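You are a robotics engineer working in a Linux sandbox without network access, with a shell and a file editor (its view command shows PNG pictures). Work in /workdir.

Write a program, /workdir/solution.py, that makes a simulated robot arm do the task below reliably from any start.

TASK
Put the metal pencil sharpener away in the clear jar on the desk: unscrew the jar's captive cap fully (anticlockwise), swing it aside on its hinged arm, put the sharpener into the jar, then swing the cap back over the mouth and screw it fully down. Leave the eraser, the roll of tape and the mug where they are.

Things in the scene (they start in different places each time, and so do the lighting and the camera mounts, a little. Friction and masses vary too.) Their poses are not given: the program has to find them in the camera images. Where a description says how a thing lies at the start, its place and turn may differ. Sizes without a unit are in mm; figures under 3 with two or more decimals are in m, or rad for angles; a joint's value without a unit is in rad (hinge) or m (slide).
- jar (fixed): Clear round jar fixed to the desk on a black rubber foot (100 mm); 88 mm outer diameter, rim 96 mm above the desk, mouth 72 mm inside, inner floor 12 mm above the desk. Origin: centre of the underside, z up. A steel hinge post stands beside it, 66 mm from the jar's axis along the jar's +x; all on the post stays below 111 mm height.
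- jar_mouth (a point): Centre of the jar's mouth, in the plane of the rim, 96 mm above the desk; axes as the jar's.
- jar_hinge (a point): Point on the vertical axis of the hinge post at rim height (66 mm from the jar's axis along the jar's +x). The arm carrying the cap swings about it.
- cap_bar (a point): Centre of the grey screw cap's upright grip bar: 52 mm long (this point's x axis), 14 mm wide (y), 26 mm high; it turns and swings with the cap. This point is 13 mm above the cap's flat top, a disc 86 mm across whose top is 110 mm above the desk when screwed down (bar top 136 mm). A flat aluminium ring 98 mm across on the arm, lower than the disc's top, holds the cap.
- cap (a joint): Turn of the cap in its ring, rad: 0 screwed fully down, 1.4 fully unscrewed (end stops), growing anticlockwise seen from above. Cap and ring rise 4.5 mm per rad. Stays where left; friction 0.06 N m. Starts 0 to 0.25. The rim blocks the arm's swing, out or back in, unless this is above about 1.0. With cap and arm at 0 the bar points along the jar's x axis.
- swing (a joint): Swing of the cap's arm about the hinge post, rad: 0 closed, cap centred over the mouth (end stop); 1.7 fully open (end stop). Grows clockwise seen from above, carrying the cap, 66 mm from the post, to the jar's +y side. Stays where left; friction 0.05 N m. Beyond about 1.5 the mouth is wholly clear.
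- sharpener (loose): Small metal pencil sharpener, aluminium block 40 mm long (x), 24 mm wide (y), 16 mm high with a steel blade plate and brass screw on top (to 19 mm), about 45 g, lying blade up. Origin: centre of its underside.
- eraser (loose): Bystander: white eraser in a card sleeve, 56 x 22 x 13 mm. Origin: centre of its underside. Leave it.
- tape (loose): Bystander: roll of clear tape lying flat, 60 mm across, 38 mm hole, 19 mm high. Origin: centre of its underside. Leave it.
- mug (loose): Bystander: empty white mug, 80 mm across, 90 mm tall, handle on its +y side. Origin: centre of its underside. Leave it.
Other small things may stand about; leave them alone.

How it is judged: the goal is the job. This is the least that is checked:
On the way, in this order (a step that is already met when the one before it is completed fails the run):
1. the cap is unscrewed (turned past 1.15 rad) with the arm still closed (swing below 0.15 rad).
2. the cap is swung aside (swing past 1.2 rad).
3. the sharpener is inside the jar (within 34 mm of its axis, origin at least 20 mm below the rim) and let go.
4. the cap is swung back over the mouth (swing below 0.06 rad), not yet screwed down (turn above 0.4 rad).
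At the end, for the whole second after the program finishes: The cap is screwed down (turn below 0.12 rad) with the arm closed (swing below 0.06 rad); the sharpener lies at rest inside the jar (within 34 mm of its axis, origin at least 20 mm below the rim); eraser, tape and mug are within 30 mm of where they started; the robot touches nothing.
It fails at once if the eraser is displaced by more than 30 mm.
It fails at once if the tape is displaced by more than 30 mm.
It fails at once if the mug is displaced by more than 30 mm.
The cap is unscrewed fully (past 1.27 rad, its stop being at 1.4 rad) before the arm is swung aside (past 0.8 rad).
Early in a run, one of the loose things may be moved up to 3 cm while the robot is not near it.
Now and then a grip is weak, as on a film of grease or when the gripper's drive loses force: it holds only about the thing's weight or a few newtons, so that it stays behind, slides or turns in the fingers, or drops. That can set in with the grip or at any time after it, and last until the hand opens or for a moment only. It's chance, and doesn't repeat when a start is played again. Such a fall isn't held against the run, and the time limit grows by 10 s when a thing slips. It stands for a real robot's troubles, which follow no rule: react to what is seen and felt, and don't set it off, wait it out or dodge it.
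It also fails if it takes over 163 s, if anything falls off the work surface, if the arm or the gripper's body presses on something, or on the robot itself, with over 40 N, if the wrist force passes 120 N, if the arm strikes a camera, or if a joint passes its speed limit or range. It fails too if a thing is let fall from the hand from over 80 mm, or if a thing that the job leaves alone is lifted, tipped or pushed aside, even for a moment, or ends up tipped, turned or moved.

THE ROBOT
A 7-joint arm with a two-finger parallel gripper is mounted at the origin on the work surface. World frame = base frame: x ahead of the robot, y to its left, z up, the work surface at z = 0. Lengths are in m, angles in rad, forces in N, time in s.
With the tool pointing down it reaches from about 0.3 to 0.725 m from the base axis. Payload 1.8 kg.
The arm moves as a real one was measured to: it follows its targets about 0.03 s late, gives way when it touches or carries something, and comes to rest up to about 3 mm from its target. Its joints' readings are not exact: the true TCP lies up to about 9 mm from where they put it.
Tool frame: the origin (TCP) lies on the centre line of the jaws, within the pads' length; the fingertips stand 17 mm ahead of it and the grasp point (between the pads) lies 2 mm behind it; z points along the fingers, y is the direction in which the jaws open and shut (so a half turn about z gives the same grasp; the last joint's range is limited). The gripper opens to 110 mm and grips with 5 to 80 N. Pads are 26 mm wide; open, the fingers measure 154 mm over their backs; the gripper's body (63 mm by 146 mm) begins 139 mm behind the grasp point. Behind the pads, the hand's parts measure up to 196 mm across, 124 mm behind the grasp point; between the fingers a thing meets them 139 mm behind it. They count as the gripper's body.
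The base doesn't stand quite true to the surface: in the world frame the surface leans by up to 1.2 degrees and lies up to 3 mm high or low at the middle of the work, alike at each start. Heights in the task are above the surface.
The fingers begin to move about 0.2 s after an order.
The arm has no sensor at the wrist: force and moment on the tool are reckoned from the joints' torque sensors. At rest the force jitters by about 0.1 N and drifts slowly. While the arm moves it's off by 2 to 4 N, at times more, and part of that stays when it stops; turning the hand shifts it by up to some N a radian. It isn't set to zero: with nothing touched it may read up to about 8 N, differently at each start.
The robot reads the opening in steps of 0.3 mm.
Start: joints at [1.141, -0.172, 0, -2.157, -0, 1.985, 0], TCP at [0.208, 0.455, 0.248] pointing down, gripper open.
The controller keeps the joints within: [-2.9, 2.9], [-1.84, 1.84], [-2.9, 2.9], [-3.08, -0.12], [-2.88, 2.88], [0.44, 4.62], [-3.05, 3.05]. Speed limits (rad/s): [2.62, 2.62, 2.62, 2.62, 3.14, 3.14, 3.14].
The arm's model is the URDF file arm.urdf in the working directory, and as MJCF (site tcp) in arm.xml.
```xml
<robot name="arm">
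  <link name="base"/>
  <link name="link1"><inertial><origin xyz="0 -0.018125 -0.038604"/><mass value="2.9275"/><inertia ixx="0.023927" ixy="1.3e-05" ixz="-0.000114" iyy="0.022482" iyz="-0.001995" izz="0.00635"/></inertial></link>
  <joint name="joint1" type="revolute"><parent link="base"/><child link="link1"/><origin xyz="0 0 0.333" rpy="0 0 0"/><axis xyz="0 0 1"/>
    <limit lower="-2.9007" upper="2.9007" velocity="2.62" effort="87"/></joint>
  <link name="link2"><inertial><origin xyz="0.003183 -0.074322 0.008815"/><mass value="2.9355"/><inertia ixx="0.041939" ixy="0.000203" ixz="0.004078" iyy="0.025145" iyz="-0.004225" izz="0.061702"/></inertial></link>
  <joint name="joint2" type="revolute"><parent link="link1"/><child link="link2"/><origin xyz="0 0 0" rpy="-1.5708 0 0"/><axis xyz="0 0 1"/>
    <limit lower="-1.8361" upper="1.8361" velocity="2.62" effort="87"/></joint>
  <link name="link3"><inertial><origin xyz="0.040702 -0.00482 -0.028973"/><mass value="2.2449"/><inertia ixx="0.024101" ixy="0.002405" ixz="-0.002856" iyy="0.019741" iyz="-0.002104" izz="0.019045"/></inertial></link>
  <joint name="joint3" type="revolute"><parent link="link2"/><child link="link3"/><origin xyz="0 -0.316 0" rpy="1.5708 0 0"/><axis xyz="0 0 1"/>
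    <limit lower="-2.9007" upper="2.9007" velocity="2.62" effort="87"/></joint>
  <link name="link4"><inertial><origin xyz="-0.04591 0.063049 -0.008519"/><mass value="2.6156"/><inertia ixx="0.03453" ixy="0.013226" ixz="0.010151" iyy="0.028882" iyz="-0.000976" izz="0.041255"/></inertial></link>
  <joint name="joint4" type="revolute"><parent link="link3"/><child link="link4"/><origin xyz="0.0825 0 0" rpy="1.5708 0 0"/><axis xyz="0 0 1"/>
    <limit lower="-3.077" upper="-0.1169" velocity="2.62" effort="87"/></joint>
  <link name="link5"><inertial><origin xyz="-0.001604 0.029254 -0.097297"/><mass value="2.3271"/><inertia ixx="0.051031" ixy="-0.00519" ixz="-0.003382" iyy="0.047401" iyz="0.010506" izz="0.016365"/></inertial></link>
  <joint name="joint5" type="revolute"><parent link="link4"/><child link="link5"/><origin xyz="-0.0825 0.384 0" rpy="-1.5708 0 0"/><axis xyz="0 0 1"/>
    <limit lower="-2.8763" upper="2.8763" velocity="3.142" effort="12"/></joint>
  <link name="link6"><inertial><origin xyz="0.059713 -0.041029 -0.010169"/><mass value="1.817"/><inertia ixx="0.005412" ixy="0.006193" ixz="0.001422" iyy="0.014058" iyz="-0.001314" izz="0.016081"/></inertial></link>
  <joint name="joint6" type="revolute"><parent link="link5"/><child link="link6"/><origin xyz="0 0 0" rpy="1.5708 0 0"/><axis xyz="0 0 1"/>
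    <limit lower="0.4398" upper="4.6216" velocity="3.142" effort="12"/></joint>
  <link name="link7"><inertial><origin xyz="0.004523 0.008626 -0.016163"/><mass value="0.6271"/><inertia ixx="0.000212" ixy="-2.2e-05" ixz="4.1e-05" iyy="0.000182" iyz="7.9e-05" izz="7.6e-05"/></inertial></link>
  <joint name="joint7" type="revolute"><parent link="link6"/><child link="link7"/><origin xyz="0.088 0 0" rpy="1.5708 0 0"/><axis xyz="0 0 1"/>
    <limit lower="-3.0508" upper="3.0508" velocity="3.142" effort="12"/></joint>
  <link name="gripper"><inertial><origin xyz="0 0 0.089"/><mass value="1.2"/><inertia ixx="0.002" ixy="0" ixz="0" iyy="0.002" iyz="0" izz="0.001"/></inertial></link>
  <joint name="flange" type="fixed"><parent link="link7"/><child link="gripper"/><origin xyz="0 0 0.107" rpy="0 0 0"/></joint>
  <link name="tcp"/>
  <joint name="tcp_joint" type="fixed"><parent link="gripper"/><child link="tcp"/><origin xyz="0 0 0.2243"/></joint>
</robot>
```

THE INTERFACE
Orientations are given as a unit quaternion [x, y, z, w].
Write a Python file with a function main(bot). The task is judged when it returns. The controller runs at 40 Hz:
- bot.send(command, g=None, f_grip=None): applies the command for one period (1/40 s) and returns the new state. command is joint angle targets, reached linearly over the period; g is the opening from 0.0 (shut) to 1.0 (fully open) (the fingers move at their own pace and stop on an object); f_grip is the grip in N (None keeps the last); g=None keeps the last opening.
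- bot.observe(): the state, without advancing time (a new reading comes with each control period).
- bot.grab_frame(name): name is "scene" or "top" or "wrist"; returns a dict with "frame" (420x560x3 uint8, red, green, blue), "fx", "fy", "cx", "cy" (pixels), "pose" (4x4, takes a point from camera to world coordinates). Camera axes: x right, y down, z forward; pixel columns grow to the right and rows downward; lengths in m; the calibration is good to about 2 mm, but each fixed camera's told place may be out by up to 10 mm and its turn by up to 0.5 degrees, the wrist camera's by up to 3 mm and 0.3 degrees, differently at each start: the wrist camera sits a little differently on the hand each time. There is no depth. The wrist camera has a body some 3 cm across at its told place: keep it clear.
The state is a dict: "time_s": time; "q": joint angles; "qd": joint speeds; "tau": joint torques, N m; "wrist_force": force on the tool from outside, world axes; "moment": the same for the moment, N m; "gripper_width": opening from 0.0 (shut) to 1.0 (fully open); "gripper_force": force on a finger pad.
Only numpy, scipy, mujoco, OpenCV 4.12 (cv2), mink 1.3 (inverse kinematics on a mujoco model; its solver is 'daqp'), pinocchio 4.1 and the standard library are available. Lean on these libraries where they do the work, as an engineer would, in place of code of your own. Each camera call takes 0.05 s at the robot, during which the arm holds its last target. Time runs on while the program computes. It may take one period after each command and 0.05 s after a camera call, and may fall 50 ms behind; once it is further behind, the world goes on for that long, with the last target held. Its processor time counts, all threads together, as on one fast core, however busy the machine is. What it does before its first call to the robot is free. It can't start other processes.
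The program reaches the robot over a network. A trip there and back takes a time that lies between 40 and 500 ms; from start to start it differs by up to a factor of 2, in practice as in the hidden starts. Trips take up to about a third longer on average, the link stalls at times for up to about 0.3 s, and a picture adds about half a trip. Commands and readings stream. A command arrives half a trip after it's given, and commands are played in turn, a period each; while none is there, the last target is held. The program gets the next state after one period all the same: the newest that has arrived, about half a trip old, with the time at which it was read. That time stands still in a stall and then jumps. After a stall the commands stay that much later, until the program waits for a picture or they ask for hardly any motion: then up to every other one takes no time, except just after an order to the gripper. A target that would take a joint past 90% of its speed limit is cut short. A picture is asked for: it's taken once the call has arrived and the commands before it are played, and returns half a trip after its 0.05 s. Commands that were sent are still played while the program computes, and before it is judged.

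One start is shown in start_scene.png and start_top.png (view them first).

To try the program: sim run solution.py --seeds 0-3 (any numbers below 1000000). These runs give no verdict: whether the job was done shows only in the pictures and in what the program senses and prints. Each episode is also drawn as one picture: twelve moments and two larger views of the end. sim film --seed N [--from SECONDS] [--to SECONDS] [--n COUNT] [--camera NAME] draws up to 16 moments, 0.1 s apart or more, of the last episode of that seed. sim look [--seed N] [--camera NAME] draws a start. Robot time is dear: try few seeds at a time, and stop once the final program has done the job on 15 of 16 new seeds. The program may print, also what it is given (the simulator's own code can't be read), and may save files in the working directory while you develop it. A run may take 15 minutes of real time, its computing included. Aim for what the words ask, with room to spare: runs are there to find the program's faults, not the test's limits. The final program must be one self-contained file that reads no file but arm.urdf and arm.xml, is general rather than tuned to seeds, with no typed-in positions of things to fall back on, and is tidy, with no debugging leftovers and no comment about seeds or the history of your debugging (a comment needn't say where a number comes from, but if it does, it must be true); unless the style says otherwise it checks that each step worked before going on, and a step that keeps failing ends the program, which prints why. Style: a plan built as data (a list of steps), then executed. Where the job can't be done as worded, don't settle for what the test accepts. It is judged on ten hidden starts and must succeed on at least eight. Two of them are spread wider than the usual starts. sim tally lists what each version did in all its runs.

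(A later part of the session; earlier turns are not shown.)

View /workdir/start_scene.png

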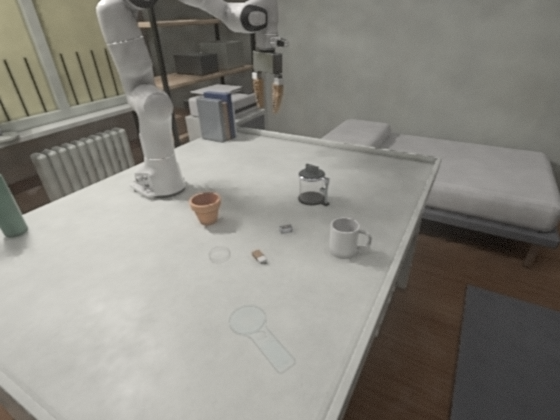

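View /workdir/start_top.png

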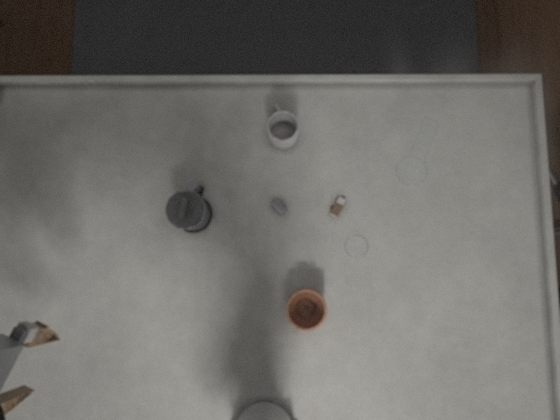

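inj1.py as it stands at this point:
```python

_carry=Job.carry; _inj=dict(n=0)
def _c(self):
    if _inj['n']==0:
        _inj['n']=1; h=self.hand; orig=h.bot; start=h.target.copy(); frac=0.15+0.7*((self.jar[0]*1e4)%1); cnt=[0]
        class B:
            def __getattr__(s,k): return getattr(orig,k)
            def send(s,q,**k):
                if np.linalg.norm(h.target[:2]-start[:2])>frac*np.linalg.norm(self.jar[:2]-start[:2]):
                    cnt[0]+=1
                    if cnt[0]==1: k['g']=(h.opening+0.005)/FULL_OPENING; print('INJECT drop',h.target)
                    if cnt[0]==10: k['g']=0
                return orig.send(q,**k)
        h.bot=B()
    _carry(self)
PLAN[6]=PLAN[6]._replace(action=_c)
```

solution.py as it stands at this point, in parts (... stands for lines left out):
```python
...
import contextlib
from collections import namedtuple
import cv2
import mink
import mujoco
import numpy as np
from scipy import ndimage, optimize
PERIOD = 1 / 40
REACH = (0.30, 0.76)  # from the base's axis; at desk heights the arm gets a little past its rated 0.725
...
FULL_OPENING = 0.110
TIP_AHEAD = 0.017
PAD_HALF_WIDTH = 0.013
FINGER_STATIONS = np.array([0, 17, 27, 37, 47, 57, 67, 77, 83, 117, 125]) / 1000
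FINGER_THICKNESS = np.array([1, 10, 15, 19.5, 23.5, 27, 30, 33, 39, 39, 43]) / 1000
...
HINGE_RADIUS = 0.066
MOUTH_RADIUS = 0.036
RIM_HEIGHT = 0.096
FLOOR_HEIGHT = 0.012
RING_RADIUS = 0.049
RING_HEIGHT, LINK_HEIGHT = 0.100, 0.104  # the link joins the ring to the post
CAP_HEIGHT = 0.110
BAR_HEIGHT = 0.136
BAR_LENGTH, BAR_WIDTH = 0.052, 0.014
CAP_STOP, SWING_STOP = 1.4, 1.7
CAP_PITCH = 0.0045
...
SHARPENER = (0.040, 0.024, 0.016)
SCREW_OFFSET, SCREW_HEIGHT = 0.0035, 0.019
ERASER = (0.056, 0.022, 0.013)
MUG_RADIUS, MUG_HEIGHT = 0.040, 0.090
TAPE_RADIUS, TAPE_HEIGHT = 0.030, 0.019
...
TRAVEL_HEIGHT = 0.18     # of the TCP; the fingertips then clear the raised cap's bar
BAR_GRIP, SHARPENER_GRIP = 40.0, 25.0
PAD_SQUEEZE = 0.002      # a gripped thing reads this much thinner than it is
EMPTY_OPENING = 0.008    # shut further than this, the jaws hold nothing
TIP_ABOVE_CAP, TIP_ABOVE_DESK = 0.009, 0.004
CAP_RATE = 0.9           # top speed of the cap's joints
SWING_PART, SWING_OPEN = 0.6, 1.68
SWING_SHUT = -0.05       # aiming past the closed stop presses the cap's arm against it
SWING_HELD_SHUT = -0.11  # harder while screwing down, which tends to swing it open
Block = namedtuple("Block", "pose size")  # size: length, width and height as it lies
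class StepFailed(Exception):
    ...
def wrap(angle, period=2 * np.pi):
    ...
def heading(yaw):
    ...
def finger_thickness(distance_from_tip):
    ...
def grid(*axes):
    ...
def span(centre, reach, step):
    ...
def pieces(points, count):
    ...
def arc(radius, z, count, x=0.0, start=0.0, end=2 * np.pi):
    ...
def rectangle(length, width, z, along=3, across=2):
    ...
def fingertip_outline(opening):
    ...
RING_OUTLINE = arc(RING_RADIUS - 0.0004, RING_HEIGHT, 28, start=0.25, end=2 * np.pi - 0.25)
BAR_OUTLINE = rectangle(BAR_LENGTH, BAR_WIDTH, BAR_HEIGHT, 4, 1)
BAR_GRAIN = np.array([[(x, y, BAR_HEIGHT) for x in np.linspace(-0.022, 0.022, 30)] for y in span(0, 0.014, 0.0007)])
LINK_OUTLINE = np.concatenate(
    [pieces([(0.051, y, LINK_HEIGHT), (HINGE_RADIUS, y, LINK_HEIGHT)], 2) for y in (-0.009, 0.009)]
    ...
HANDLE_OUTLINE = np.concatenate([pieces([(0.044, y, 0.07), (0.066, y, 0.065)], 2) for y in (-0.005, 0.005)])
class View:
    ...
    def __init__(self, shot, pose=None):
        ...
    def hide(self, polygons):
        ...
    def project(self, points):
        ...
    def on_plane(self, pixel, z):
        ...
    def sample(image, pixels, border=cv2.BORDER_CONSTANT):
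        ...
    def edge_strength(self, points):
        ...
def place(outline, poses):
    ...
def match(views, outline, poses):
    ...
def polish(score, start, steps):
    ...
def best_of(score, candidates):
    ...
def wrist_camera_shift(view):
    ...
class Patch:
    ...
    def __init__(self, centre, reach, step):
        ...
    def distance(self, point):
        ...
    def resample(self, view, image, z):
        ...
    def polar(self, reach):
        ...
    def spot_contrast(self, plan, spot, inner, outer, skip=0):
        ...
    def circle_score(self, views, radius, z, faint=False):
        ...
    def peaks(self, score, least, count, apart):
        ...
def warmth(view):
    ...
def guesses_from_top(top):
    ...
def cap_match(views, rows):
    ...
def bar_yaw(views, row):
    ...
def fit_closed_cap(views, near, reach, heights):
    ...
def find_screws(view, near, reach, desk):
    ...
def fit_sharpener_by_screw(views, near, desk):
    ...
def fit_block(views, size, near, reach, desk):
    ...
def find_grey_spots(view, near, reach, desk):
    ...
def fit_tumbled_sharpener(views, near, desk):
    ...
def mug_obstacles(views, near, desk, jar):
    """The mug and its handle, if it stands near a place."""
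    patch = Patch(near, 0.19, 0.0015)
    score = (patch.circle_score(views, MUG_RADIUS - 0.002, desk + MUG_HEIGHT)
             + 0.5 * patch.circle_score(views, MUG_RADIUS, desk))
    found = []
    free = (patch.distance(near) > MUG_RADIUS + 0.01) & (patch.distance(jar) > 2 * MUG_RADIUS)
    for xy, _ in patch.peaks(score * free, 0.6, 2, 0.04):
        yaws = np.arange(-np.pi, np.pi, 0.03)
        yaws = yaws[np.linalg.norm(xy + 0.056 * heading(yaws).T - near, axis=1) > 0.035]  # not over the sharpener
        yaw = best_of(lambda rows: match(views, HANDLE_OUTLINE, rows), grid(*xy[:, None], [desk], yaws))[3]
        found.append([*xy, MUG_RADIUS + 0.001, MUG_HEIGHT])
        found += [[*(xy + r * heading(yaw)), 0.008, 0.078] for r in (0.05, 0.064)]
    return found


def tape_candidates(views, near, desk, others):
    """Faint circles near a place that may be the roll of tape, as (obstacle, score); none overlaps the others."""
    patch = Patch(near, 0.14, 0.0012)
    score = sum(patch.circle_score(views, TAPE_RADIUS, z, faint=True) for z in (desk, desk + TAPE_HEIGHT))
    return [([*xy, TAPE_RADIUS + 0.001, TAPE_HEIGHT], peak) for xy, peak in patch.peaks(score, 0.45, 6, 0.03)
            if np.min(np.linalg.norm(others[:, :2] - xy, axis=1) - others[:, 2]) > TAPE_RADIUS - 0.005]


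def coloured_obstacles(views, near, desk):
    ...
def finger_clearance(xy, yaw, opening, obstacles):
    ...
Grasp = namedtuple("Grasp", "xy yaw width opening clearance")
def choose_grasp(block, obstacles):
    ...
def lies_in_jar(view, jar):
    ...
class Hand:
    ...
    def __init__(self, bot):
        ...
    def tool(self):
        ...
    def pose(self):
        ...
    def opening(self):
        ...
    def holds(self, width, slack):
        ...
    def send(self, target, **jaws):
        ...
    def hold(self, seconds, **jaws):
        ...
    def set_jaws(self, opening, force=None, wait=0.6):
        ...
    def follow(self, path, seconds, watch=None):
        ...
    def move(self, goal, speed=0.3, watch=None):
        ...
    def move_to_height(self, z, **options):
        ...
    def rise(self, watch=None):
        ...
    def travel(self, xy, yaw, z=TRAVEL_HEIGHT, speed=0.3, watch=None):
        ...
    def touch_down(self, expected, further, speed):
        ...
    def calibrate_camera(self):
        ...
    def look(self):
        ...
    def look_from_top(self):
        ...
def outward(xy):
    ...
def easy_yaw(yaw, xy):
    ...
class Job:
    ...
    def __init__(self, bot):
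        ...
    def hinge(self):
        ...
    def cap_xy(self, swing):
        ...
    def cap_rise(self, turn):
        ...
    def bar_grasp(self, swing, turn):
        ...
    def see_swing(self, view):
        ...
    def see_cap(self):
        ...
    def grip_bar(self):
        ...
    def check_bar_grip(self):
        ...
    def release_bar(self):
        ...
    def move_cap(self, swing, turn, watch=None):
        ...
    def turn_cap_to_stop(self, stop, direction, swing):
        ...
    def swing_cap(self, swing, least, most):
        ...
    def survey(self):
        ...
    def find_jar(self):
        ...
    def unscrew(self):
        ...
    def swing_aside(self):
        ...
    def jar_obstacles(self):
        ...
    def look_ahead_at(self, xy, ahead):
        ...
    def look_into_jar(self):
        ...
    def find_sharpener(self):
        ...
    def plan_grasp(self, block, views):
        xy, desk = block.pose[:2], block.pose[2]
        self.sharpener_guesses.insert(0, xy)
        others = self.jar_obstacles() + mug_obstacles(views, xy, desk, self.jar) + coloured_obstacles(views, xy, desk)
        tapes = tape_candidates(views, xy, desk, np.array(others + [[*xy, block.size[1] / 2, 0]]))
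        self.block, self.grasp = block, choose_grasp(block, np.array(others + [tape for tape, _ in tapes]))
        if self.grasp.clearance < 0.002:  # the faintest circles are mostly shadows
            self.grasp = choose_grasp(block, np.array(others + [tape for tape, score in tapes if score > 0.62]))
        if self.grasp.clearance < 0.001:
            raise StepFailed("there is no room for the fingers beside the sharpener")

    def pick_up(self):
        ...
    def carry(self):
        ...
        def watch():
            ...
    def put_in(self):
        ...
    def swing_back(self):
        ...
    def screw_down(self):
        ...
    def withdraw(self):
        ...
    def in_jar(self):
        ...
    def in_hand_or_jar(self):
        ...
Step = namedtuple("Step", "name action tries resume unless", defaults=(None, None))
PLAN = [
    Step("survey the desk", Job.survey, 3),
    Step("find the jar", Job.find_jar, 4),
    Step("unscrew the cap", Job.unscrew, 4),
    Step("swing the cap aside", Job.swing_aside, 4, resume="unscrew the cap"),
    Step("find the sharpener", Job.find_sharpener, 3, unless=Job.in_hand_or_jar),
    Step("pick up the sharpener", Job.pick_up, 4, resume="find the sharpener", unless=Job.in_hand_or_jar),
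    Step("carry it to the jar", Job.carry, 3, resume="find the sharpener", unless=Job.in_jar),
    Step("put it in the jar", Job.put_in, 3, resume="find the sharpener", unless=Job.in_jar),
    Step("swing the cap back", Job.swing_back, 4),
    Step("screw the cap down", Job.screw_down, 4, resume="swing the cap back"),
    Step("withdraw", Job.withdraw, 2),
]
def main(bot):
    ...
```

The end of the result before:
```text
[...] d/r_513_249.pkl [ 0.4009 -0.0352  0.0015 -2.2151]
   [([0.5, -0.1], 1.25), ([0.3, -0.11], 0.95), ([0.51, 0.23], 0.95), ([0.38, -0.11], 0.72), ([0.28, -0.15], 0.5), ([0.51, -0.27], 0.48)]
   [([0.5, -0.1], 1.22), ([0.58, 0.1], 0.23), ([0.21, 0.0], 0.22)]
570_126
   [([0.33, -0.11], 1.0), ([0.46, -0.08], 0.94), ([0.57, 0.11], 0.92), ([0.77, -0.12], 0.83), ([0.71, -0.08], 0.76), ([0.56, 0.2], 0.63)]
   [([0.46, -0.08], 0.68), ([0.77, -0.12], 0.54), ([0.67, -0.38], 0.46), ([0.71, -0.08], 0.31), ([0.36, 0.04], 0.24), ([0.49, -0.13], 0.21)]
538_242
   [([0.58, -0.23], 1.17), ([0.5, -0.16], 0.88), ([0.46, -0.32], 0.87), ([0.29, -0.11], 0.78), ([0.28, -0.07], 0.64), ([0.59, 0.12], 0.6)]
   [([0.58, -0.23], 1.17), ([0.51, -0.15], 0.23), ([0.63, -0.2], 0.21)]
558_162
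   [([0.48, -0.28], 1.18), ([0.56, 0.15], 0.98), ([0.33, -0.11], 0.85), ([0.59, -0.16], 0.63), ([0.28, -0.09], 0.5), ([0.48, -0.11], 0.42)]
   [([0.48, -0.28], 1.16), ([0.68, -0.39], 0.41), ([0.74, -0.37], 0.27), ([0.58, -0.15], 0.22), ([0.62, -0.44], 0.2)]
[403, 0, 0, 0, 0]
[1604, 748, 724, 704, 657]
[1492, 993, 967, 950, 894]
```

```bash
cd /workdir; python - <<'E'
exec(open('ed.py').read())
rep("patch.peaks(score, 0.45, 6, 0.03)","patch.peaks(score, 0.33, 6, 0.03)")
rep("if score > 0.62]","if score > 0.55]")
rep("# the faintest circles are mostly shadows","# the weakest circles are mostly not the tape")
rep("""    free = (patch.distance(near) > MUG_RADIUS + 0.01) & (patch.distance(jar) > 2 * MUG_RADIUS)
""","""    warm = np.max([patch.resample(view, warmth(view) * view.clear, desk + MUG_HEIGHT)[0] for view in views], axis=0)
    free = ((patch.distance(near) > MUG_RADIUS + 0.01) & (patch.distance(jar) > 2 * MUG_RADIUS)
            & (cv2.blur(warm, (31, 31)) < 0.25))
""")
save()
E
cat > inj2.py <<'E'

BAR_GRIP=5.0
_carry=Job.carry; _inj=dict(n=0)
def _c(self):
    if _inj['n']==0:
        _inj['n']=1; h=self.hand; d=h.target[:2]-self.jar[:2]; d/=np.linalg.norm(d)
        h.travel(self.jar[:2]+0.05*d,h.target[3]); h.set_jaws(h.opening+.006,wait=.4); h.set_jaws(0,wait=.1); print('INJECT drop')
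    _carry(self)
PLAN[6]=PLAN[6]._replace(action=_c)
E
cat solution.py devtail.py inj2.py > inj.py; rm d/r_*; sim run inj.py --seeds 103-105 | grep -v "find_jar t\|withdraw t\|fit_closed\|see_cap t"
```

```text
seed 103: ran (101.1 s, 3.71 s of it while the program computed)
  peaks (forces smoothed over 0.04 s; joint_speed as a share of its limit): {'wrist_N': 18.44, 'joint_speed': 0.51}
  printed:
           wrist_camera_shift (array([ 0.0001, -0.0027,  0.0004]), np.float64(2.3857388496398926))
       0.0 s  done: survey the desk
       6.7 s  done: find the jar
        #2 grip_bar t=9.6 z=0.1352 dev=[-0.7 -1.  -0.9] F=[-1.  -2.5  0.5] t7=-0.12 w=13.7
        #3 turn_cap_to_stop t=13.3 z=0.1405 dev=[-1.4 -0.8 -1. ] F=[-2.5 -0.2  0.1] t7=-0.26 w=14.2
        #4 turn_cap_to_stop t=15.0 z=0.1405 dev=[-1.4 -0.8 -1. ] F=[-3.1  0.5 -0.9] t7=-0.20 w=15.2
      15.0 s  failed: unscrew the cap: the bar is not square in the jaws (opening 15.2 mm)
           cap swing -0.015 turn 1.370 off [-2.1 -0.2]
        #6 grip_bar t=21.1 z=0.1407 dev=[-0.  -0.3 -0.6] F=[ 1.   1.6 -1.6] t7=0.09 w=13.7
        #7 turn_cap_to_stop t=22.8 z=0.1408 dev=[-1.7 -0.6 -0.6] F=[-2.9 -0.3 -0.6] t7=-0.10 w=14.2
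        #8 turn_cap_to_stop t=24.6 z=0.1409 dev=[-1.6 -0.6 -0.6] F=[-2.4  0.8 -0.8] t7=-0.14 w=15.2
      24.6 s  failed: unscrew the cap: the bar is not square in the jaws (opening 15.2 mm)
           cap swing -0.015 turn 1.368 off [-0.9 -0.6]
        #10 grip_bar t=30.6 z=0.1405 dev=[-0.8 -0.4 -0.8] F=[-1.9  1.4  1.5] t7=0.28 w=13.7
        #11 turn_cap_to_stop t=32.4 z=0.1407 dev=[-1.6 -1.  -0.8] F=[-2.   1.8  1. ] t7=0.02 w=14.2
      32.8 s  done: unscrew the cap
        #12 swing_cap t=35.3 z=0.1407 dev=[-2.  -1.4 -0.8] F=[-1.6 -2.5  0.5] t7=-0.08 w=13.7
           held swing 0.555
           cap swing 1.645 turn 1.332 off [0.3 2.3]
      40.1 s  done: swing the cap aside
        #14 look_ahead_at t=43.4 z=0.1794 dev=[ 0.2 -0.3 -0.6] F=[-0.8 -0.4 -0.9] t7=0.10 w=110.1
        #15 look_ahead_at t=46.7 z=0.1793 dev=[-0.8  0.1 -0.7] F=[-2.5 -0.5 -0.6] t7=-0.11 w=110.1
           fit_sharpener_by_screw Block(pose=array([ 0.3595, -0.2282, -0.0004,  0.4168]), size=(0.04, 0.024, 0.016))
           mug_obstacles []
           coloured_obstacles 906
           tape_candidates [([0.448, -0.316], 1.0)]
           choose_grasp Grasp(xy=array([ 0.3595, -0.2282]), yaw=np.float64(0.41675008943915065), width=0.024, opening=np.float64(0.04), clearance=np.float64(0.01872443132954593))
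      46.7 s  done: find the sharpener
        #16 touch_down t=51.5 z=0.0180 dev=[-0.3  0.8  6.4] F=[-4.7  1.6 18.6] t7=-0.09 w=40.0
        #17 pick_up t=54.4 z=0.0476 dev=[-0.4  0.8 -0.3] F=[ 0.5 -0.5 -2.2] t7=0.07 w=21.7
      54.4 s  done: pick up the sharpener
    INJECT drop
        #18 carry t=59.2 z=0.1793 dev=[ 0.1 -0.4 -0.7] F=[-0.8 -0.5 -0.4] t7=-0.03 w=0.5
      59.2 s  failed: carry it to the jar: the sharpener slipped out of the jaws
        #19 look_into_jar t=60.9 z=0.1795 dev=[ 0.1 -0.3 -0.5] F=[-0.5 -1.5 -1.6] t7=-0.15 w=110.1
           lies_in_jar False
        #20 look_ahead_at t=62.7 z=0.1793 dev=[-0.8 -0.  -0.7] F=[-0.8 -0.8  0.8] t7=-0.07 w=110.1
        #21 look_ahead_at t=64.5 z=0.1799 dev=[-0.5  0.3 -0.1] F=[ 0.8 -2.  -2.6] t7=-0.13 w=110.1
        #22 look_ahead_at t=66.4 z=0.1793 dev=[-1.3  0.1 -0.7] F=[ 1.1 -0.4 -0.5] t7=0.07 w=110.1
           fit_sharpener_by_screw None
           fit_tumbled_sharpener None
        #23 look_ahead_at t=69.0 z=0.1792 dev=[-1.   0.1 -0.8] F=[-2.4 -0.1 -0.8] t7=-0.17 w=110.1
        #24 look_ahead_at t=70.9 z=0.1795 dev=[-1.3 -0.1 -0.5] F=[-1.  -2.3 -2. ] t7=-0.12 w=110.1
           fit_sharpener_by_screw None
           fit_tumbled_sharpener None
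        #25 look_ahead_at t=73.0 z=0.1794 dev=[-1.1  0.  -0.6] F=[-1.4 -2.  -1. ] t7=-0.38 w=110.1
        #26 look_ahead_at t=76.3 z=0.1793 dev=[-1.  -0.  -0.7] F=[-2.3 -2.4  0.8] t7=-0.53 w=110.1
           fit_sharpener_by_screw None
           fit_tumbled_sharpener None
        #27 look_ahead_at t=79.7 z=0.1795 dev=[ 0.  -0.2 -0.5] F=[-1.2 -1.1 -1.3] t7=0.03 w=110.1
        #28 look_ahead_at t=81.4 z=0.1794 dev=[ 0.2  0.3 -0.6] F=[-1.4 -2.5 -0.5] t7=-0.02 w=110.1
        #29 look_ahead_at t=83.2 z=0.1794 dev=[ 0.2  0.3 -0.6] F=[-1.4 -2.4 -0.5] t7=-0.01 w=110.1
           fit_sharpener_by_screw None
           fit_tumbled_sharpener None
        #30 look_ahead_at t=85.3 z=0.1795 dev=[-0.1 -0.4 -0.5] F=[-2.3 -0.1 -1.6] t7=-0.26 w=110.1
        #31 look_ahead_at t=87.3 z=0.1797 dev=[-0.5 -0.  -0.3] F=[-2.  -0.6 -2.3] t7=-0.33 w=110.1
        #32 look_ahead_at t=90.3 z=0.1793 dev=[-0.8 -0.  -0.7] F=[-1.1 -1.7 -1. ] t7=-0.23 w=110.1
           fit_sharpener_by_screw None
           fit_tumbled_sharpener Block(pose=array([ 0.3584, -0.0471, -0.0004,  1.7241]), size=(0.04, 0.024, 0.016))
           mug_obstacles []
           coloured_obstacles 2726
           tape_candidates []
           choose_grasp Grasp(xy=array([ 0.3584, -0.0471]), yaw=np.float64(1.7240657489750233), width=0.024, opening=np.float64(0.04), clearance=np.float64(-0.003))
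           choose_grasp Grasp(xy=array([ 0.3584, -0.0471]), yaw=np.float64(1.7240657489750233), width=0.024, opening=np.float64(0.04), clearance=np.float64(-0.003))
      90.3 s  failed: find the sharpener: there is no room for the fingers beside the sharpener
        #33 look_ahead_at t=92.8 z=0.1795 dev=[ 0.1  0.5 -0.5] F=[-2.  -0.7  0. ] t7=-0.34 w=110.1
        #34 look_ahead_at t=94.5 z=0.1794 dev=[-1.2  0.6 -0.6] F=[-0.6 -0.7  1.1] t7=-0.13 w=110.1
           fit_sharpener_by_screw None
           fit_tumbled_sharpener Block(pose=array([ 0.3583, -0.0468, -0.0004,  1.7058]), size=(0.04, 0.024, 0.016))
           mug_obstacles []
           coloured_obstacles 2762
           tape_candidates []
           choose_grasp Grasp(xy=array([ 0.3583, -0.0468]), yaw=np.float64(1.7057691149822436), width=0.024, opening=np.float64(0.04), clearance=np.float64(-0.003))
           choose_grasp Grasp(xy=array([ 0.3583, -0.0468]), yaw=np.float64(1.7057691149822436), width=0.024, opening=np.float64(0.04), clearance=np.float64(-0.003))
      94.5 s  failed: find the sharpener: there is no room for the fingers beside the sharpener
        #35 look_ahead_at t=97.0 z=0.1795 dev=[ 0.3  0.2 -0.5] F=[-2.1 -1.  -0.8] t7=-0.37 w=110.1
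        #36 look_ahead_at t=98.8 z=0.1794 dev=[-1.2  0.3 -0.6] F=[-1.6 -1.7 -1.9] t7=-0.32 w=110.1
           fit_sharpener_by_screw None
           fit_tumbled_sharpener Block(pose=array([ 0.3586, -0.049 , -0.0004,  1.7272]), size=(0.04, 0.024, 0.016))
           mug_obstacles []
           coloured_obstacles 2779
           tape_candidates []
           choose_grasp Grasp(xy=array([ 0.3586, -0.049 ]), yaw=np.float64(1.7271843720314597), width=0.024, opening=np.float64(0.04), clearance=np.float64(-0.003))
           choose_grasp Grasp(xy=array([ 0.3586, -0.049 ]), yaw=np.float64(1.7271843720314597), width=0.024, opening=np.float64(0.04), clearance=np.float64(-0.003))
      98.8 s  failed: find the sharpener: there is no room for the fingers beside the sharpener
    Giving up: could not find the sharpener in 3 tries: there is no room for the fingers beside the sharpener
    d/r_454_74.pkl
seed 104: ran (158.32 s, 4.17 s of it while the program computed)
  peaks (forces smoothed over 0.04 s; joint_speed as a share of its limit): {'wrist_N': 18.05, 'joint_speed': 0.74}
  printed:
           wrist_camera_shift (array([ 0.0005, -0.0004, -0.0002]), np.float64(2.469265937805176))
       0.0 s  done: survey the desk
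       6.6 s  done: find the jar
        #2 grip_bar t=9.4 z=0.1446 dev=[-0.6 -0.2 -0.9] F=[-1.3 -1.3  1. ] t7=0.04 w=13.4
        #3 turn_cap_to_stop t=13.1 z=0.1505 dev=[-1.7  1.2 -0.9] F=[-2.1  1.3 -0.6] t7=-0.35 w=14.2
      13.4 s  done: unscrew the cap
        #4 swing_cap t=15.7 z=0.1510 dev=[-2.4 -0.2 -0.4] F=[-3.8 -2.   2.1] t7=0.09 w=13.4
           held swing 0.550
           cap swing 1.635 turn 1.339 off [-0.1  0.3]
      20.7 s  done: swing the cap aside
        #6 look_ahead_at t=24.9 z=0.1793 dev=[ 0.6  0.3 -0.7] F=[-0.9 -2.   1.5] t7=0.39 w=110.1
        #7 look_ahead_at t=26.8 z=0.1793 dev=[-1.   0.6 -0.7] F=[ 0.5 -1.5 -0.2] t7=0.32 w=110.1
           fit_sharpener_by_screw Block(pose=array([ 0.4327, -0.2513,  0.0027, -0.5999]), size=(0.04, 0.024, 0.016))
           mug_obstacles []
           coloured_obstacles 89
           tape_candidates [([0.548, -0.244], 1.25)]
           choose_grasp Grasp(xy=array([ 0.4327, -0.2513]), yaw=np.float64(-0.5999256983320471), width=0.024, opening=np.float64(0.04), clearance=np.float64(0.05666690810200985))
      26.8 s  done: find the sharpener
        #8 touch_down t=31.0 z=0.0200 dev=[-0.7  0.4  5.4] F=[-4.2  1.  12.9] t7=0.34 w=40.0
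        #9 pick_up t=33.8 z=0.0493 dev=[-1.1  0.6 -0.7] F=[-0.  -1.4 -0.8] t7=0.47 w=21.7
      33.8 s  done: pick up the sharpener
    INJECT drop
        #10 carry t=40.8 z=0.1794 dev=[-0.2  0.2 -0.6] F=[-2.2  0.9  0.4] t7=0.15 w=0.5
      40.8 s  failed: carry it to the jar: the sharpener slipped out of the jaws
        #11 look_into_jar t=42.5 z=0.1792 dev=[-0.2  0.1 -0.8] F=[-0.8 -0.6 -0.4] t7=0.31 w=110.1
           lies_in_jar False
        #12 look_ahead_at t=44.7 z=0.1799 dev=[-0.8 -0.8 -0.1] F=[ 0.2  1.2 -0.7] t7=0.02 w=110.1
        #13 look_ahead_at t=47.7 z=0.1792 dev=[-0.4 -0.8 -0.8] F=[-0.1 -0.7  0.9] t7=0.07 w=110.1
        #14 look_ahead_at t=50.8 z=0.1790 dev=[-0.7 -0.8 -1. ] F=[0.4 0.4 0.6] t7=0.07 w=110.1
           fit_sharpener_by_screw None
           fit_tumbled_sharpener None
        #15 look_ahead_at t=53.3 z=0.1792 dev=[-0.7 -0.9 -0.8] F=[ 0.2 -0.   1.6] t7=0.09 w=110.1
        #16 look_ahead_at t=56.4 z=0.1793 dev=[-0.1 -0.6 -0.7] F=[-1.2 -1.3 -0.1] t7=0.01 w=110.1
           fit_sharpener_by_screw None
           fit_tumbled_sharpener None
        #17 look_ahead_at t=60.3 z=0.1793 dev=[-0.9 -0.6 -0.7] F=[ 0.1 -0.1 -1.4] t7=0.17 w=110.1
        #18 look_ahead_at t=62.1 z=0.1792 dev=[-0.7 -0.6 -0.8] F=[ 0.3 -0.5  0.8] t7=0.15 w=110.1
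           fit_sharpener_by_screw None
           fit_tumbled_sharpener None
        #19 look_ahead_at t=66.2 z=0.1793 dev=[ 0.5  0.  -0.7] F=[-0.8  0.7 -0.8] t7=0.16 w=110.1
        #20 look_ahead_at t=68.2 z=0.1797 dev=[-0.5 -0.2 -0.3] F=[-0.5 -0.4 -1.3] t7=0.13 w=110.1
        #21 look_ahead_at t=70.1 z=0.1793 dev=[-1.3 -0.2 -0.7] F=[-0.5 -0.6  0.3] t7=0.14 w=110.1
           fit_sharpener_by_screw None
           fit_tumbled_sharpener None
        #22 look_ahead_at t=72.4 z=0.1790 dev=[ 0.2  0.  -1. ] F=[-1.8 -0.1 -1.4] t7=0.14 w=110.1
        #23 look_ahead_at t=75.6 z=0.1793 dev=[-0.9  0.6 -0.7] F=[-0.7 -0.6  0.2] t7=0.19 w=110.1
           fit_sharpener_by_screw None
           fit_tumbled_sharpener None
        #24 look_ahead_at t=78.0 z=0.1790 dev=[-0.6  0.2 -1. ] F=[-0.9 -0.7  1.6] t7=0.25 w=110.1
        #25 look_ahead_at t=80.0 z=0.1798 dev=[-0.6  0.2 -0.2] F=[-1.4 -1.4  0.8] t7=0.29 w=110.1
           fit_sharpener_by_screw None
           fit_tumbled_sharpener None
        #26 look_ahead_at t=82.6 z=0.1790 dev=[-0.6  0.6 -1. ] F=[-1.3 -0.8 -0.6] t7=0.07 w=110.1
        #27 look_ahead_at t=84.5 z=0.1796 dev=[-0.6  0.1 -0.4] F=[-0.5 -0.7 -0.5] t7=0.13 w=110.1
        #28 look_ahead_at t=87.5 z=0.1790 dev=[-0.6  0.2 -1. ] F=[-0.6  0.8  1.8] t7=-0.01 w=110.1
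           fit_sharpener_by_screw None
           fit_tumbled_sharpener None
        #29 look_ahead_at t=90.4 z=0.1792 dev=[-1.1 -0.1 -0.8] F=[-1.9 -2.6  0.4] t7=0.49 w=110.1
        #30 look_ahead_at t=92.3 z=0.1795 dev=[-1.3 -0.  -0.5] F=[-0.5 -0.2  0.7] t7=0.32 w=110.1
           fit_sharpener_by_screw None
           fit_tumbled_sharpener None
        #31 look_ahead_at t=94.6 z=0.1790 dev=[-0.7  0.5 -1. ] F=[-1.1 -1.1 -1.6] t7=0.15 w=110.1
        #32 look_ahead_at t=96.5 z=0.1795 dev=[-1.2  0.6 -0.5] F=[-0.5 -1.9  0.8] t7=0.20 w=110.1
           fit_sharpener_by_screw None
           fit_tumbled_sharpener None
        #33 look_ahead_at t=99.3 z=0.1793 dev=[ 0.3  0.  -0.7] F=[-1.6 -0.6 -0.2] t7=-0.04 w=110.1
        #34 look_ahead_at t=101.0 z=0.1794 dev=[-0.7  0.2 -0.6] F=[ 1.1 -1.7 -0.2] t7=0.22 w=110.1
           fit_sharpener_by_screw None
           fit_tumbled_sharpener None
        #35 look_ahead_at t=103.0 z=0.1794 dev=[-1.3  0.2 -0.6] F=[-1.  -3.1 -0.1] t7=0.44 w=110.1
        #36 look_ahead_at t=104.8 z=0.1789 dev=[-0.8  0.1 -1.1] F=[-0.2 -1.   0.5] t7=0.34 w=110.1
           fit_sharpener_by_screw None
           fit_tumbled_sharpener None
        #37 look_ahead_at t=107.9 z=0.1795 dev=[-1.5 -0.7 -0.5] F=[ 0.7 -0.3  0.4] t7=0.17 w=110.1
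        #38 look_ahead_at t=109.7 z=0.1793 dev=[-0.9 -0.5 -0.7] F=[ 1.1 -0.2  1. ] t7=0.19 w=110.1
           fit_sharpener_by_screw None
           fit_tumbled_sharpener Block(pose=array([0.595 , 0.1004, 0.0027, 0.3087]), size=(0.04, 0.024, 0.016))
           mug_obstacles [[0.712, -0.044, 0.041, 0.09], [0.762, -0.048, 0.008, 0.078], [0.776, -0.049, 0.008, 0.078]]
           coloured_obstacles 0
           tape_candidates []
           choose_grasp Grasp(xy=array([0.595 , 0.1004]), yaw=np.float64(0.30873810214350433), width=0.024, opening=np.float64(0.04), clearance=np.float64(0.022307445790747046))
     109.7 s  done: find the sharpener
        #39 touch_down t=114.3 z=0.0236 dev=[-1.   0.   8.9] F=[-4.8 -0.3 17.8] t7=-0.11 w=40.0
        #40 pick_up t=117.2 z=0.0527 dev=[-1.2 -0.  -0.9] F=[-1.  -1.6 -1.5] t7=-0.04 w=21.7
     117.2 s  done: pick up the sharpener
        #41 carry t=120.4 z=0.1787 dev=[ 0.5 -0.2 -1.3] F=[-0.4 -0.4  0.2] t7=0.01 w=21.7
     120.4 s  done: carry it to the jar
        #42 touch_down t=124.6 z=0.0752 dev=[-1.6  0.4  3.2] F=[-3.2 -0.7  7.2] t7=0.11 w=21.7
        #43 look_into_jar t=130.1 z=0.1796 dev=[-0.  -0.3 -0.4] F=[-1.  -0.6 -0.8] t7=0.10 w=28.6
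           lies_in_jar True
     130.1 s  done: put it in the jar
        #44 grip_bar t=133.4 z=0.1505 dev=[-0.4 -1.1 -0.6] F=[-3.  -2.6 -0.2] t7=0.38 w=13.4
        #45 swing_cap t=137.9 z=0.1492 dev=[-1.4  2.4 -2.2] F=[-0.6  3.4 -2.7] t7=-0.11 w=13.4
           held swing 0.005
     137.9 s  done: swing the cap back
        #46 turn_cap_to_stop t=141.8 z=0.1430 dev=[-0.7  5.6 -2.1] F=[-1.8  5.3 -3.5] t7=0.49 w=14.7
     141.8 s  failed: screw the cap down: the bar is not square in the jaws (opening 14.7 mm)
           cap swing -0.010 turn 0.005 off [-0.1 -0.2]
        #48 grip_bar t=147.8 z=0.1441 dev=[-0.8  0.4 -0.9] F=[-1.3 -1.4  0.4] t7=0.11 w=13.4
        #49 swing_cap t=149.5 z=0.1442 dev=[-0.3  2.1 -0.9] F=[-0.8  1.2 -0.5] t7=0.08 w=13.4
           held swing -0.015
     149.5 s  done: swing the cap back
        #50 turn_cap_to_stop t=151.1 z=0.1443 dev=[ 0.3  5.2 -0.7] F=[0.4 4.  0.4] t7=0.59 w=14.4
           cap swing -0.005 turn 0.006 off [ 0.  -0.4]
     154.6 s  done: screw the cap down
     156.4 s  done: withdraw
    d/r_633_212.pkl
seed 105: ran (114.12 s, 0.44 s of it while the program computed)
  peaks (forces smoothed over 0.04 s; joint_speed as a share of its limit): {'wrist_N': 15.54, 'joint_speed': 0.53}
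  printed:
           wrist_camera_shift (array([-0.0013, -0.0038,  0.0001]), np.float64(2.6668360233306885))
       0.0 s  done: survey the desk
       6.6 s  done: find the jar
        #2 grip_bar t=9.2 z=0.1399 dev=[-0.7 -0.6 -0.8] F=[ 0.6 -2.1  1.1] t7=0.13 w=13.4
        #3 turn_cap_to_stop t=12.8 z=0.1456 dev=[-2.1  0.2 -0.8] F=[-2.3  1.6 -0.9] t7=-0.31 w=14.2
        #4 turn_cap_to_stop t=14.5 z=0.1456 dev=[-2.1  0.2 -0.8] F=[-2.3  1.5 -0.5] t7=-0.36 w=15.2
      14.5 s  failed: unscrew the cap: the bar is not square in the jaws (opening 15.2 mm)
           cap swing 0.005 turn 1.408 off [-1.3  0. ]
        #6 grip_bar t=19.8 z=0.1456 dev=[-1.1 -0.8 -0.9] F=[-0.8 -1.3  1.7] t7=-0.05 w=13.4
        #7 turn_cap_to_stop t=21.5 z=0.1456 dev=[-2.4 -0.9 -0.9] F=[-1.2 -2.1  0.6] t7=-0.55 w=14.2
      21.9 s  done: unscrew the cap
        #8 swing_cap t=24.0 z=0.1459 dev=[-2.5 -0.7 -0.6] F=[-2.5 -2.   1.4] t7=-0.12 w=13.4
           held swing 0.570
           cap swing 1.640 turn 1.387 off [0.3 1. ]
      28.6 s  done: swing the cap aside
        #10 look_ahead_at t=32.0 z=0.1794 dev=[ 0.2  0.1 -0.6] F=[ 2.6 -2.7  0.2] t7=0.24 w=110.1
        #11 look_ahead_at t=33.7 z=0.1793 dev=[-1.3 -0.4 -0.7] F=[ 2.5 -1.6  0.7] t7=0.26 w=110.1
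           fit_sharpener_by_screw Block(pose=array([ 0.4418, -0.0922,  0.0022, -1.9963]), size=(0.04, 0.024, 0.016))
           mug_obstacles []
           coloured_obstacles 509
           tape_candidates [([0.549, -0.186], 1.24)]
           choose_grasp Grasp(xy=array([ 0.4418, -0.0922]), yaw=np.float64(-1.996261368045962), width=0.024, opening=np.float64(0.04), clearance=np.float64(0.024861284697877937))
      33.7 s  done: find the sharpener
        #12 touch_down t=38.7 z=0.0199 dev=[-0.7  0.4  5.7] F=[-3.7 -0.3 14.9] t7=-0.33 w=40.0
        #13 pick_up t=41.4 z=0.0493 dev=[-1.3  0.4 -0.6] F=[ 0.6 -1.5 -0.9] t7=-0.35 w=21.7
      41.4 s  done: pick up the sharpener
    INJECT drop
        #14 carry t=45.8 z=0.1794 dev=[-0.1 -0.5 -0.6] F=[ 1.  -0.5  0.3] t7=-0.13 w=0.5
      45.8 s  failed: carry it to the jar: the sharpener slipped out of the jaws
        #15 look_into_jar t=47.4 z=0.1790 dev=[-0.5 -0.5 -1. ] F=[ 1.2 -2.5 -1. ] t7=-0.51 w=110.1
           lies_in_jar False
        #16 look_ahead_at t=49.2 z=0.1796 dev=[-1.7 -0.  -0.4] F=[ 1.9 -1.8 -0.1] t7=-0.20 w=110.1
        #17 look_ahead_at t=51.1 z=0.1793 dev=[-1.1 -0.7 -0.7] F=[ 1.8 -0.4 -0.6] t7=0.41 w=110.1
        #18 look_ahead_at t=53.9 z=0.1794 dev=[-0.9 -0.7 -0.6] F=[ 2.9 -0.8  0.3] t7=0.37 w=110.1
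           fit_sharpener_by_screw Block(pose=array([0.4369, 0.0992, 0.0019, 0.9931]), size=(0.04, 0.024, 0.016))
           mug_obstacles []
           coloured_obstacles 0
           tape_candidates []
           choose_grasp Grasp(xy=array([0.4369, 0.0992]), yaw=np.float64(0.9930800640730403), width=0.024, opening=np.float64(0.04), clearance=np.float64(0.08733730567252447))
      53.9 s  done: find the sharpener
        #19 touch_down t=58.4 z=0.0186 dev=[-0.7  0.   4.7] F=[-2.1  0.7 13.8] t7=0.24 w=40.0
        #20 pick_up t=61.2 z=0.0483 dev=[-0.7 -0.1 -0.3] F=[ 2.3 -0.6 -2.1] t7=-0.28 w=21.1
      61.2 s  done: pick up the sharpener
        #21 carry t=64.3 z=0.1787 dev=[ 0.5 -0.5 -1.3] F=[ 0.7 -1.2  0.1] t7=-0.29 w=21.1
      64.3 s  done: carry it to the jar
        #22 touch_down t=68.2 z=0.0684 dev=[-1.1 -0.8  2. ] F=[ 0.3 -1.3  5.6] t7=-0.47 w=21.1
        #23 look_into_jar t=73.4 z=0.1795 dev=[-0.1 -0.1 -0.5] F=[-0.5  0.4 -0.8] t7=0.24 w=28.1
           lies_in_jar True
      73.4 s  done: put it in the jar
        #24 grip_bar t=76.9 z=0.1455 dev=[-0.9 -1.3 -0.9] F=[ 0.8 -3.5  0.4] t7=0.21 w=13.7
        #25 swing_cap t=81.2 z=0.1444 dev=[-2.3  1.  -2.1] F=[-2.   0.9 -3.6] t7=-0.23 w=13.7
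           held swing -0.005
      81.2 s  done: swing the cap back
        #26 turn_cap_to_stop t=84.9 z=0.1383 dev=[-3.4  4.5 -1.9] F=[ 0.8  3.5 -2.4] t7=0.71 w=14.7
      84.9 s  failed: screw the cap down: the bar is not square in the jaws (opening 14.7 mm)
           cap swing -0.025 turn -0.001 off [ 0.8 -0.3]
        #28 grip_bar t=90.7 z=0.1398 dev=[-0.1  0.6 -0.4] F=[ 1.3 -2.2  0.1] t7=-0.22 w=13.4
        #29 swing_cap t=92.2 z=0.1397 dev=[ 0.5  1.7 -0.4] F=[ 2.4 -1.  -0.1] t7=-0.17 w=13.4
           held swing -0.020
      92.2 s  done: swing the cap back
        #30 turn_cap_to_stop t=93.8 z=0.1399 dev=[-0.1  4.7 -0.3] F=[2.4 3.6 0.1] t7=0.47 w=14.7
      93.8 s  failed: screw the cap down: the bar is not square in the jaws (opening 14.7 mm)
           cap swing -0.020 turn 0.009 off [ 0.8 -0.3]
        #32 grip_bar t=99.3 z=0.1394 dev=[-0.8  0.2 -0.9] F=[ 1.6 -0.7 -1. ] t7=0.01 w=13.4
        #33 swing_cap t=101.1 z=0.1394 dev=[-0.2  1.6 -0.8] F=[ 2.   0.3 -1.6] t7=0.03 w=13.4
           held swing -0.015
     101.1 s  done: swing the cap back
        #34 turn_cap_to_stop t=102.6 z=0.1395 dev=[-0.7  4.7 -0.6] F=[ 2.1  3.7 -1.1] t7=0.56 w=14.7
     102.6 s  failed: screw the cap down: the bar is not square in the jaws (opening 14.7 mm)
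           cap swing -0.020 turn 0.010 off [ 0.8 -0.4]
        #36 grip_bar t=108.2 z=0.1394 dev=[-0.8  0.2 -0.9] F=[2.3 0.2 0.2] t7=0.26 w=13.4
        #37 swing_cap t=109.8 z=0.1394 dev=[-0.2  1.6 -0.8] F=[ 2.8  1.1 -0.1] t7=0.26 w=13.4
           held swing -0.015
     109.8 s  done: swing the cap back
        #38 turn_cap_to_stop t=111.4 z=0.1396 dev=[-0.7  4.7 -0.6] F=[ 2.7  4.  -0.4] t7=0.66 w=14.7
     111.4 s  failed: screw the cap down: the bar is not square in the jaws (opening 14.7 mm)
    Giving up: could not screw the cap down in 4 tries: the bar is not square in the jaws (opening 14.7 mm)
    d/r_496_235.pkl
seed 103 drawn, picture: /workdir/pics/film_20_103.png
seed 104 drawn, picture: /workdir/pics/film_20_104.png
seed 105 drawn, picture: /workdir/pics/film_20_105.png
3 run
```

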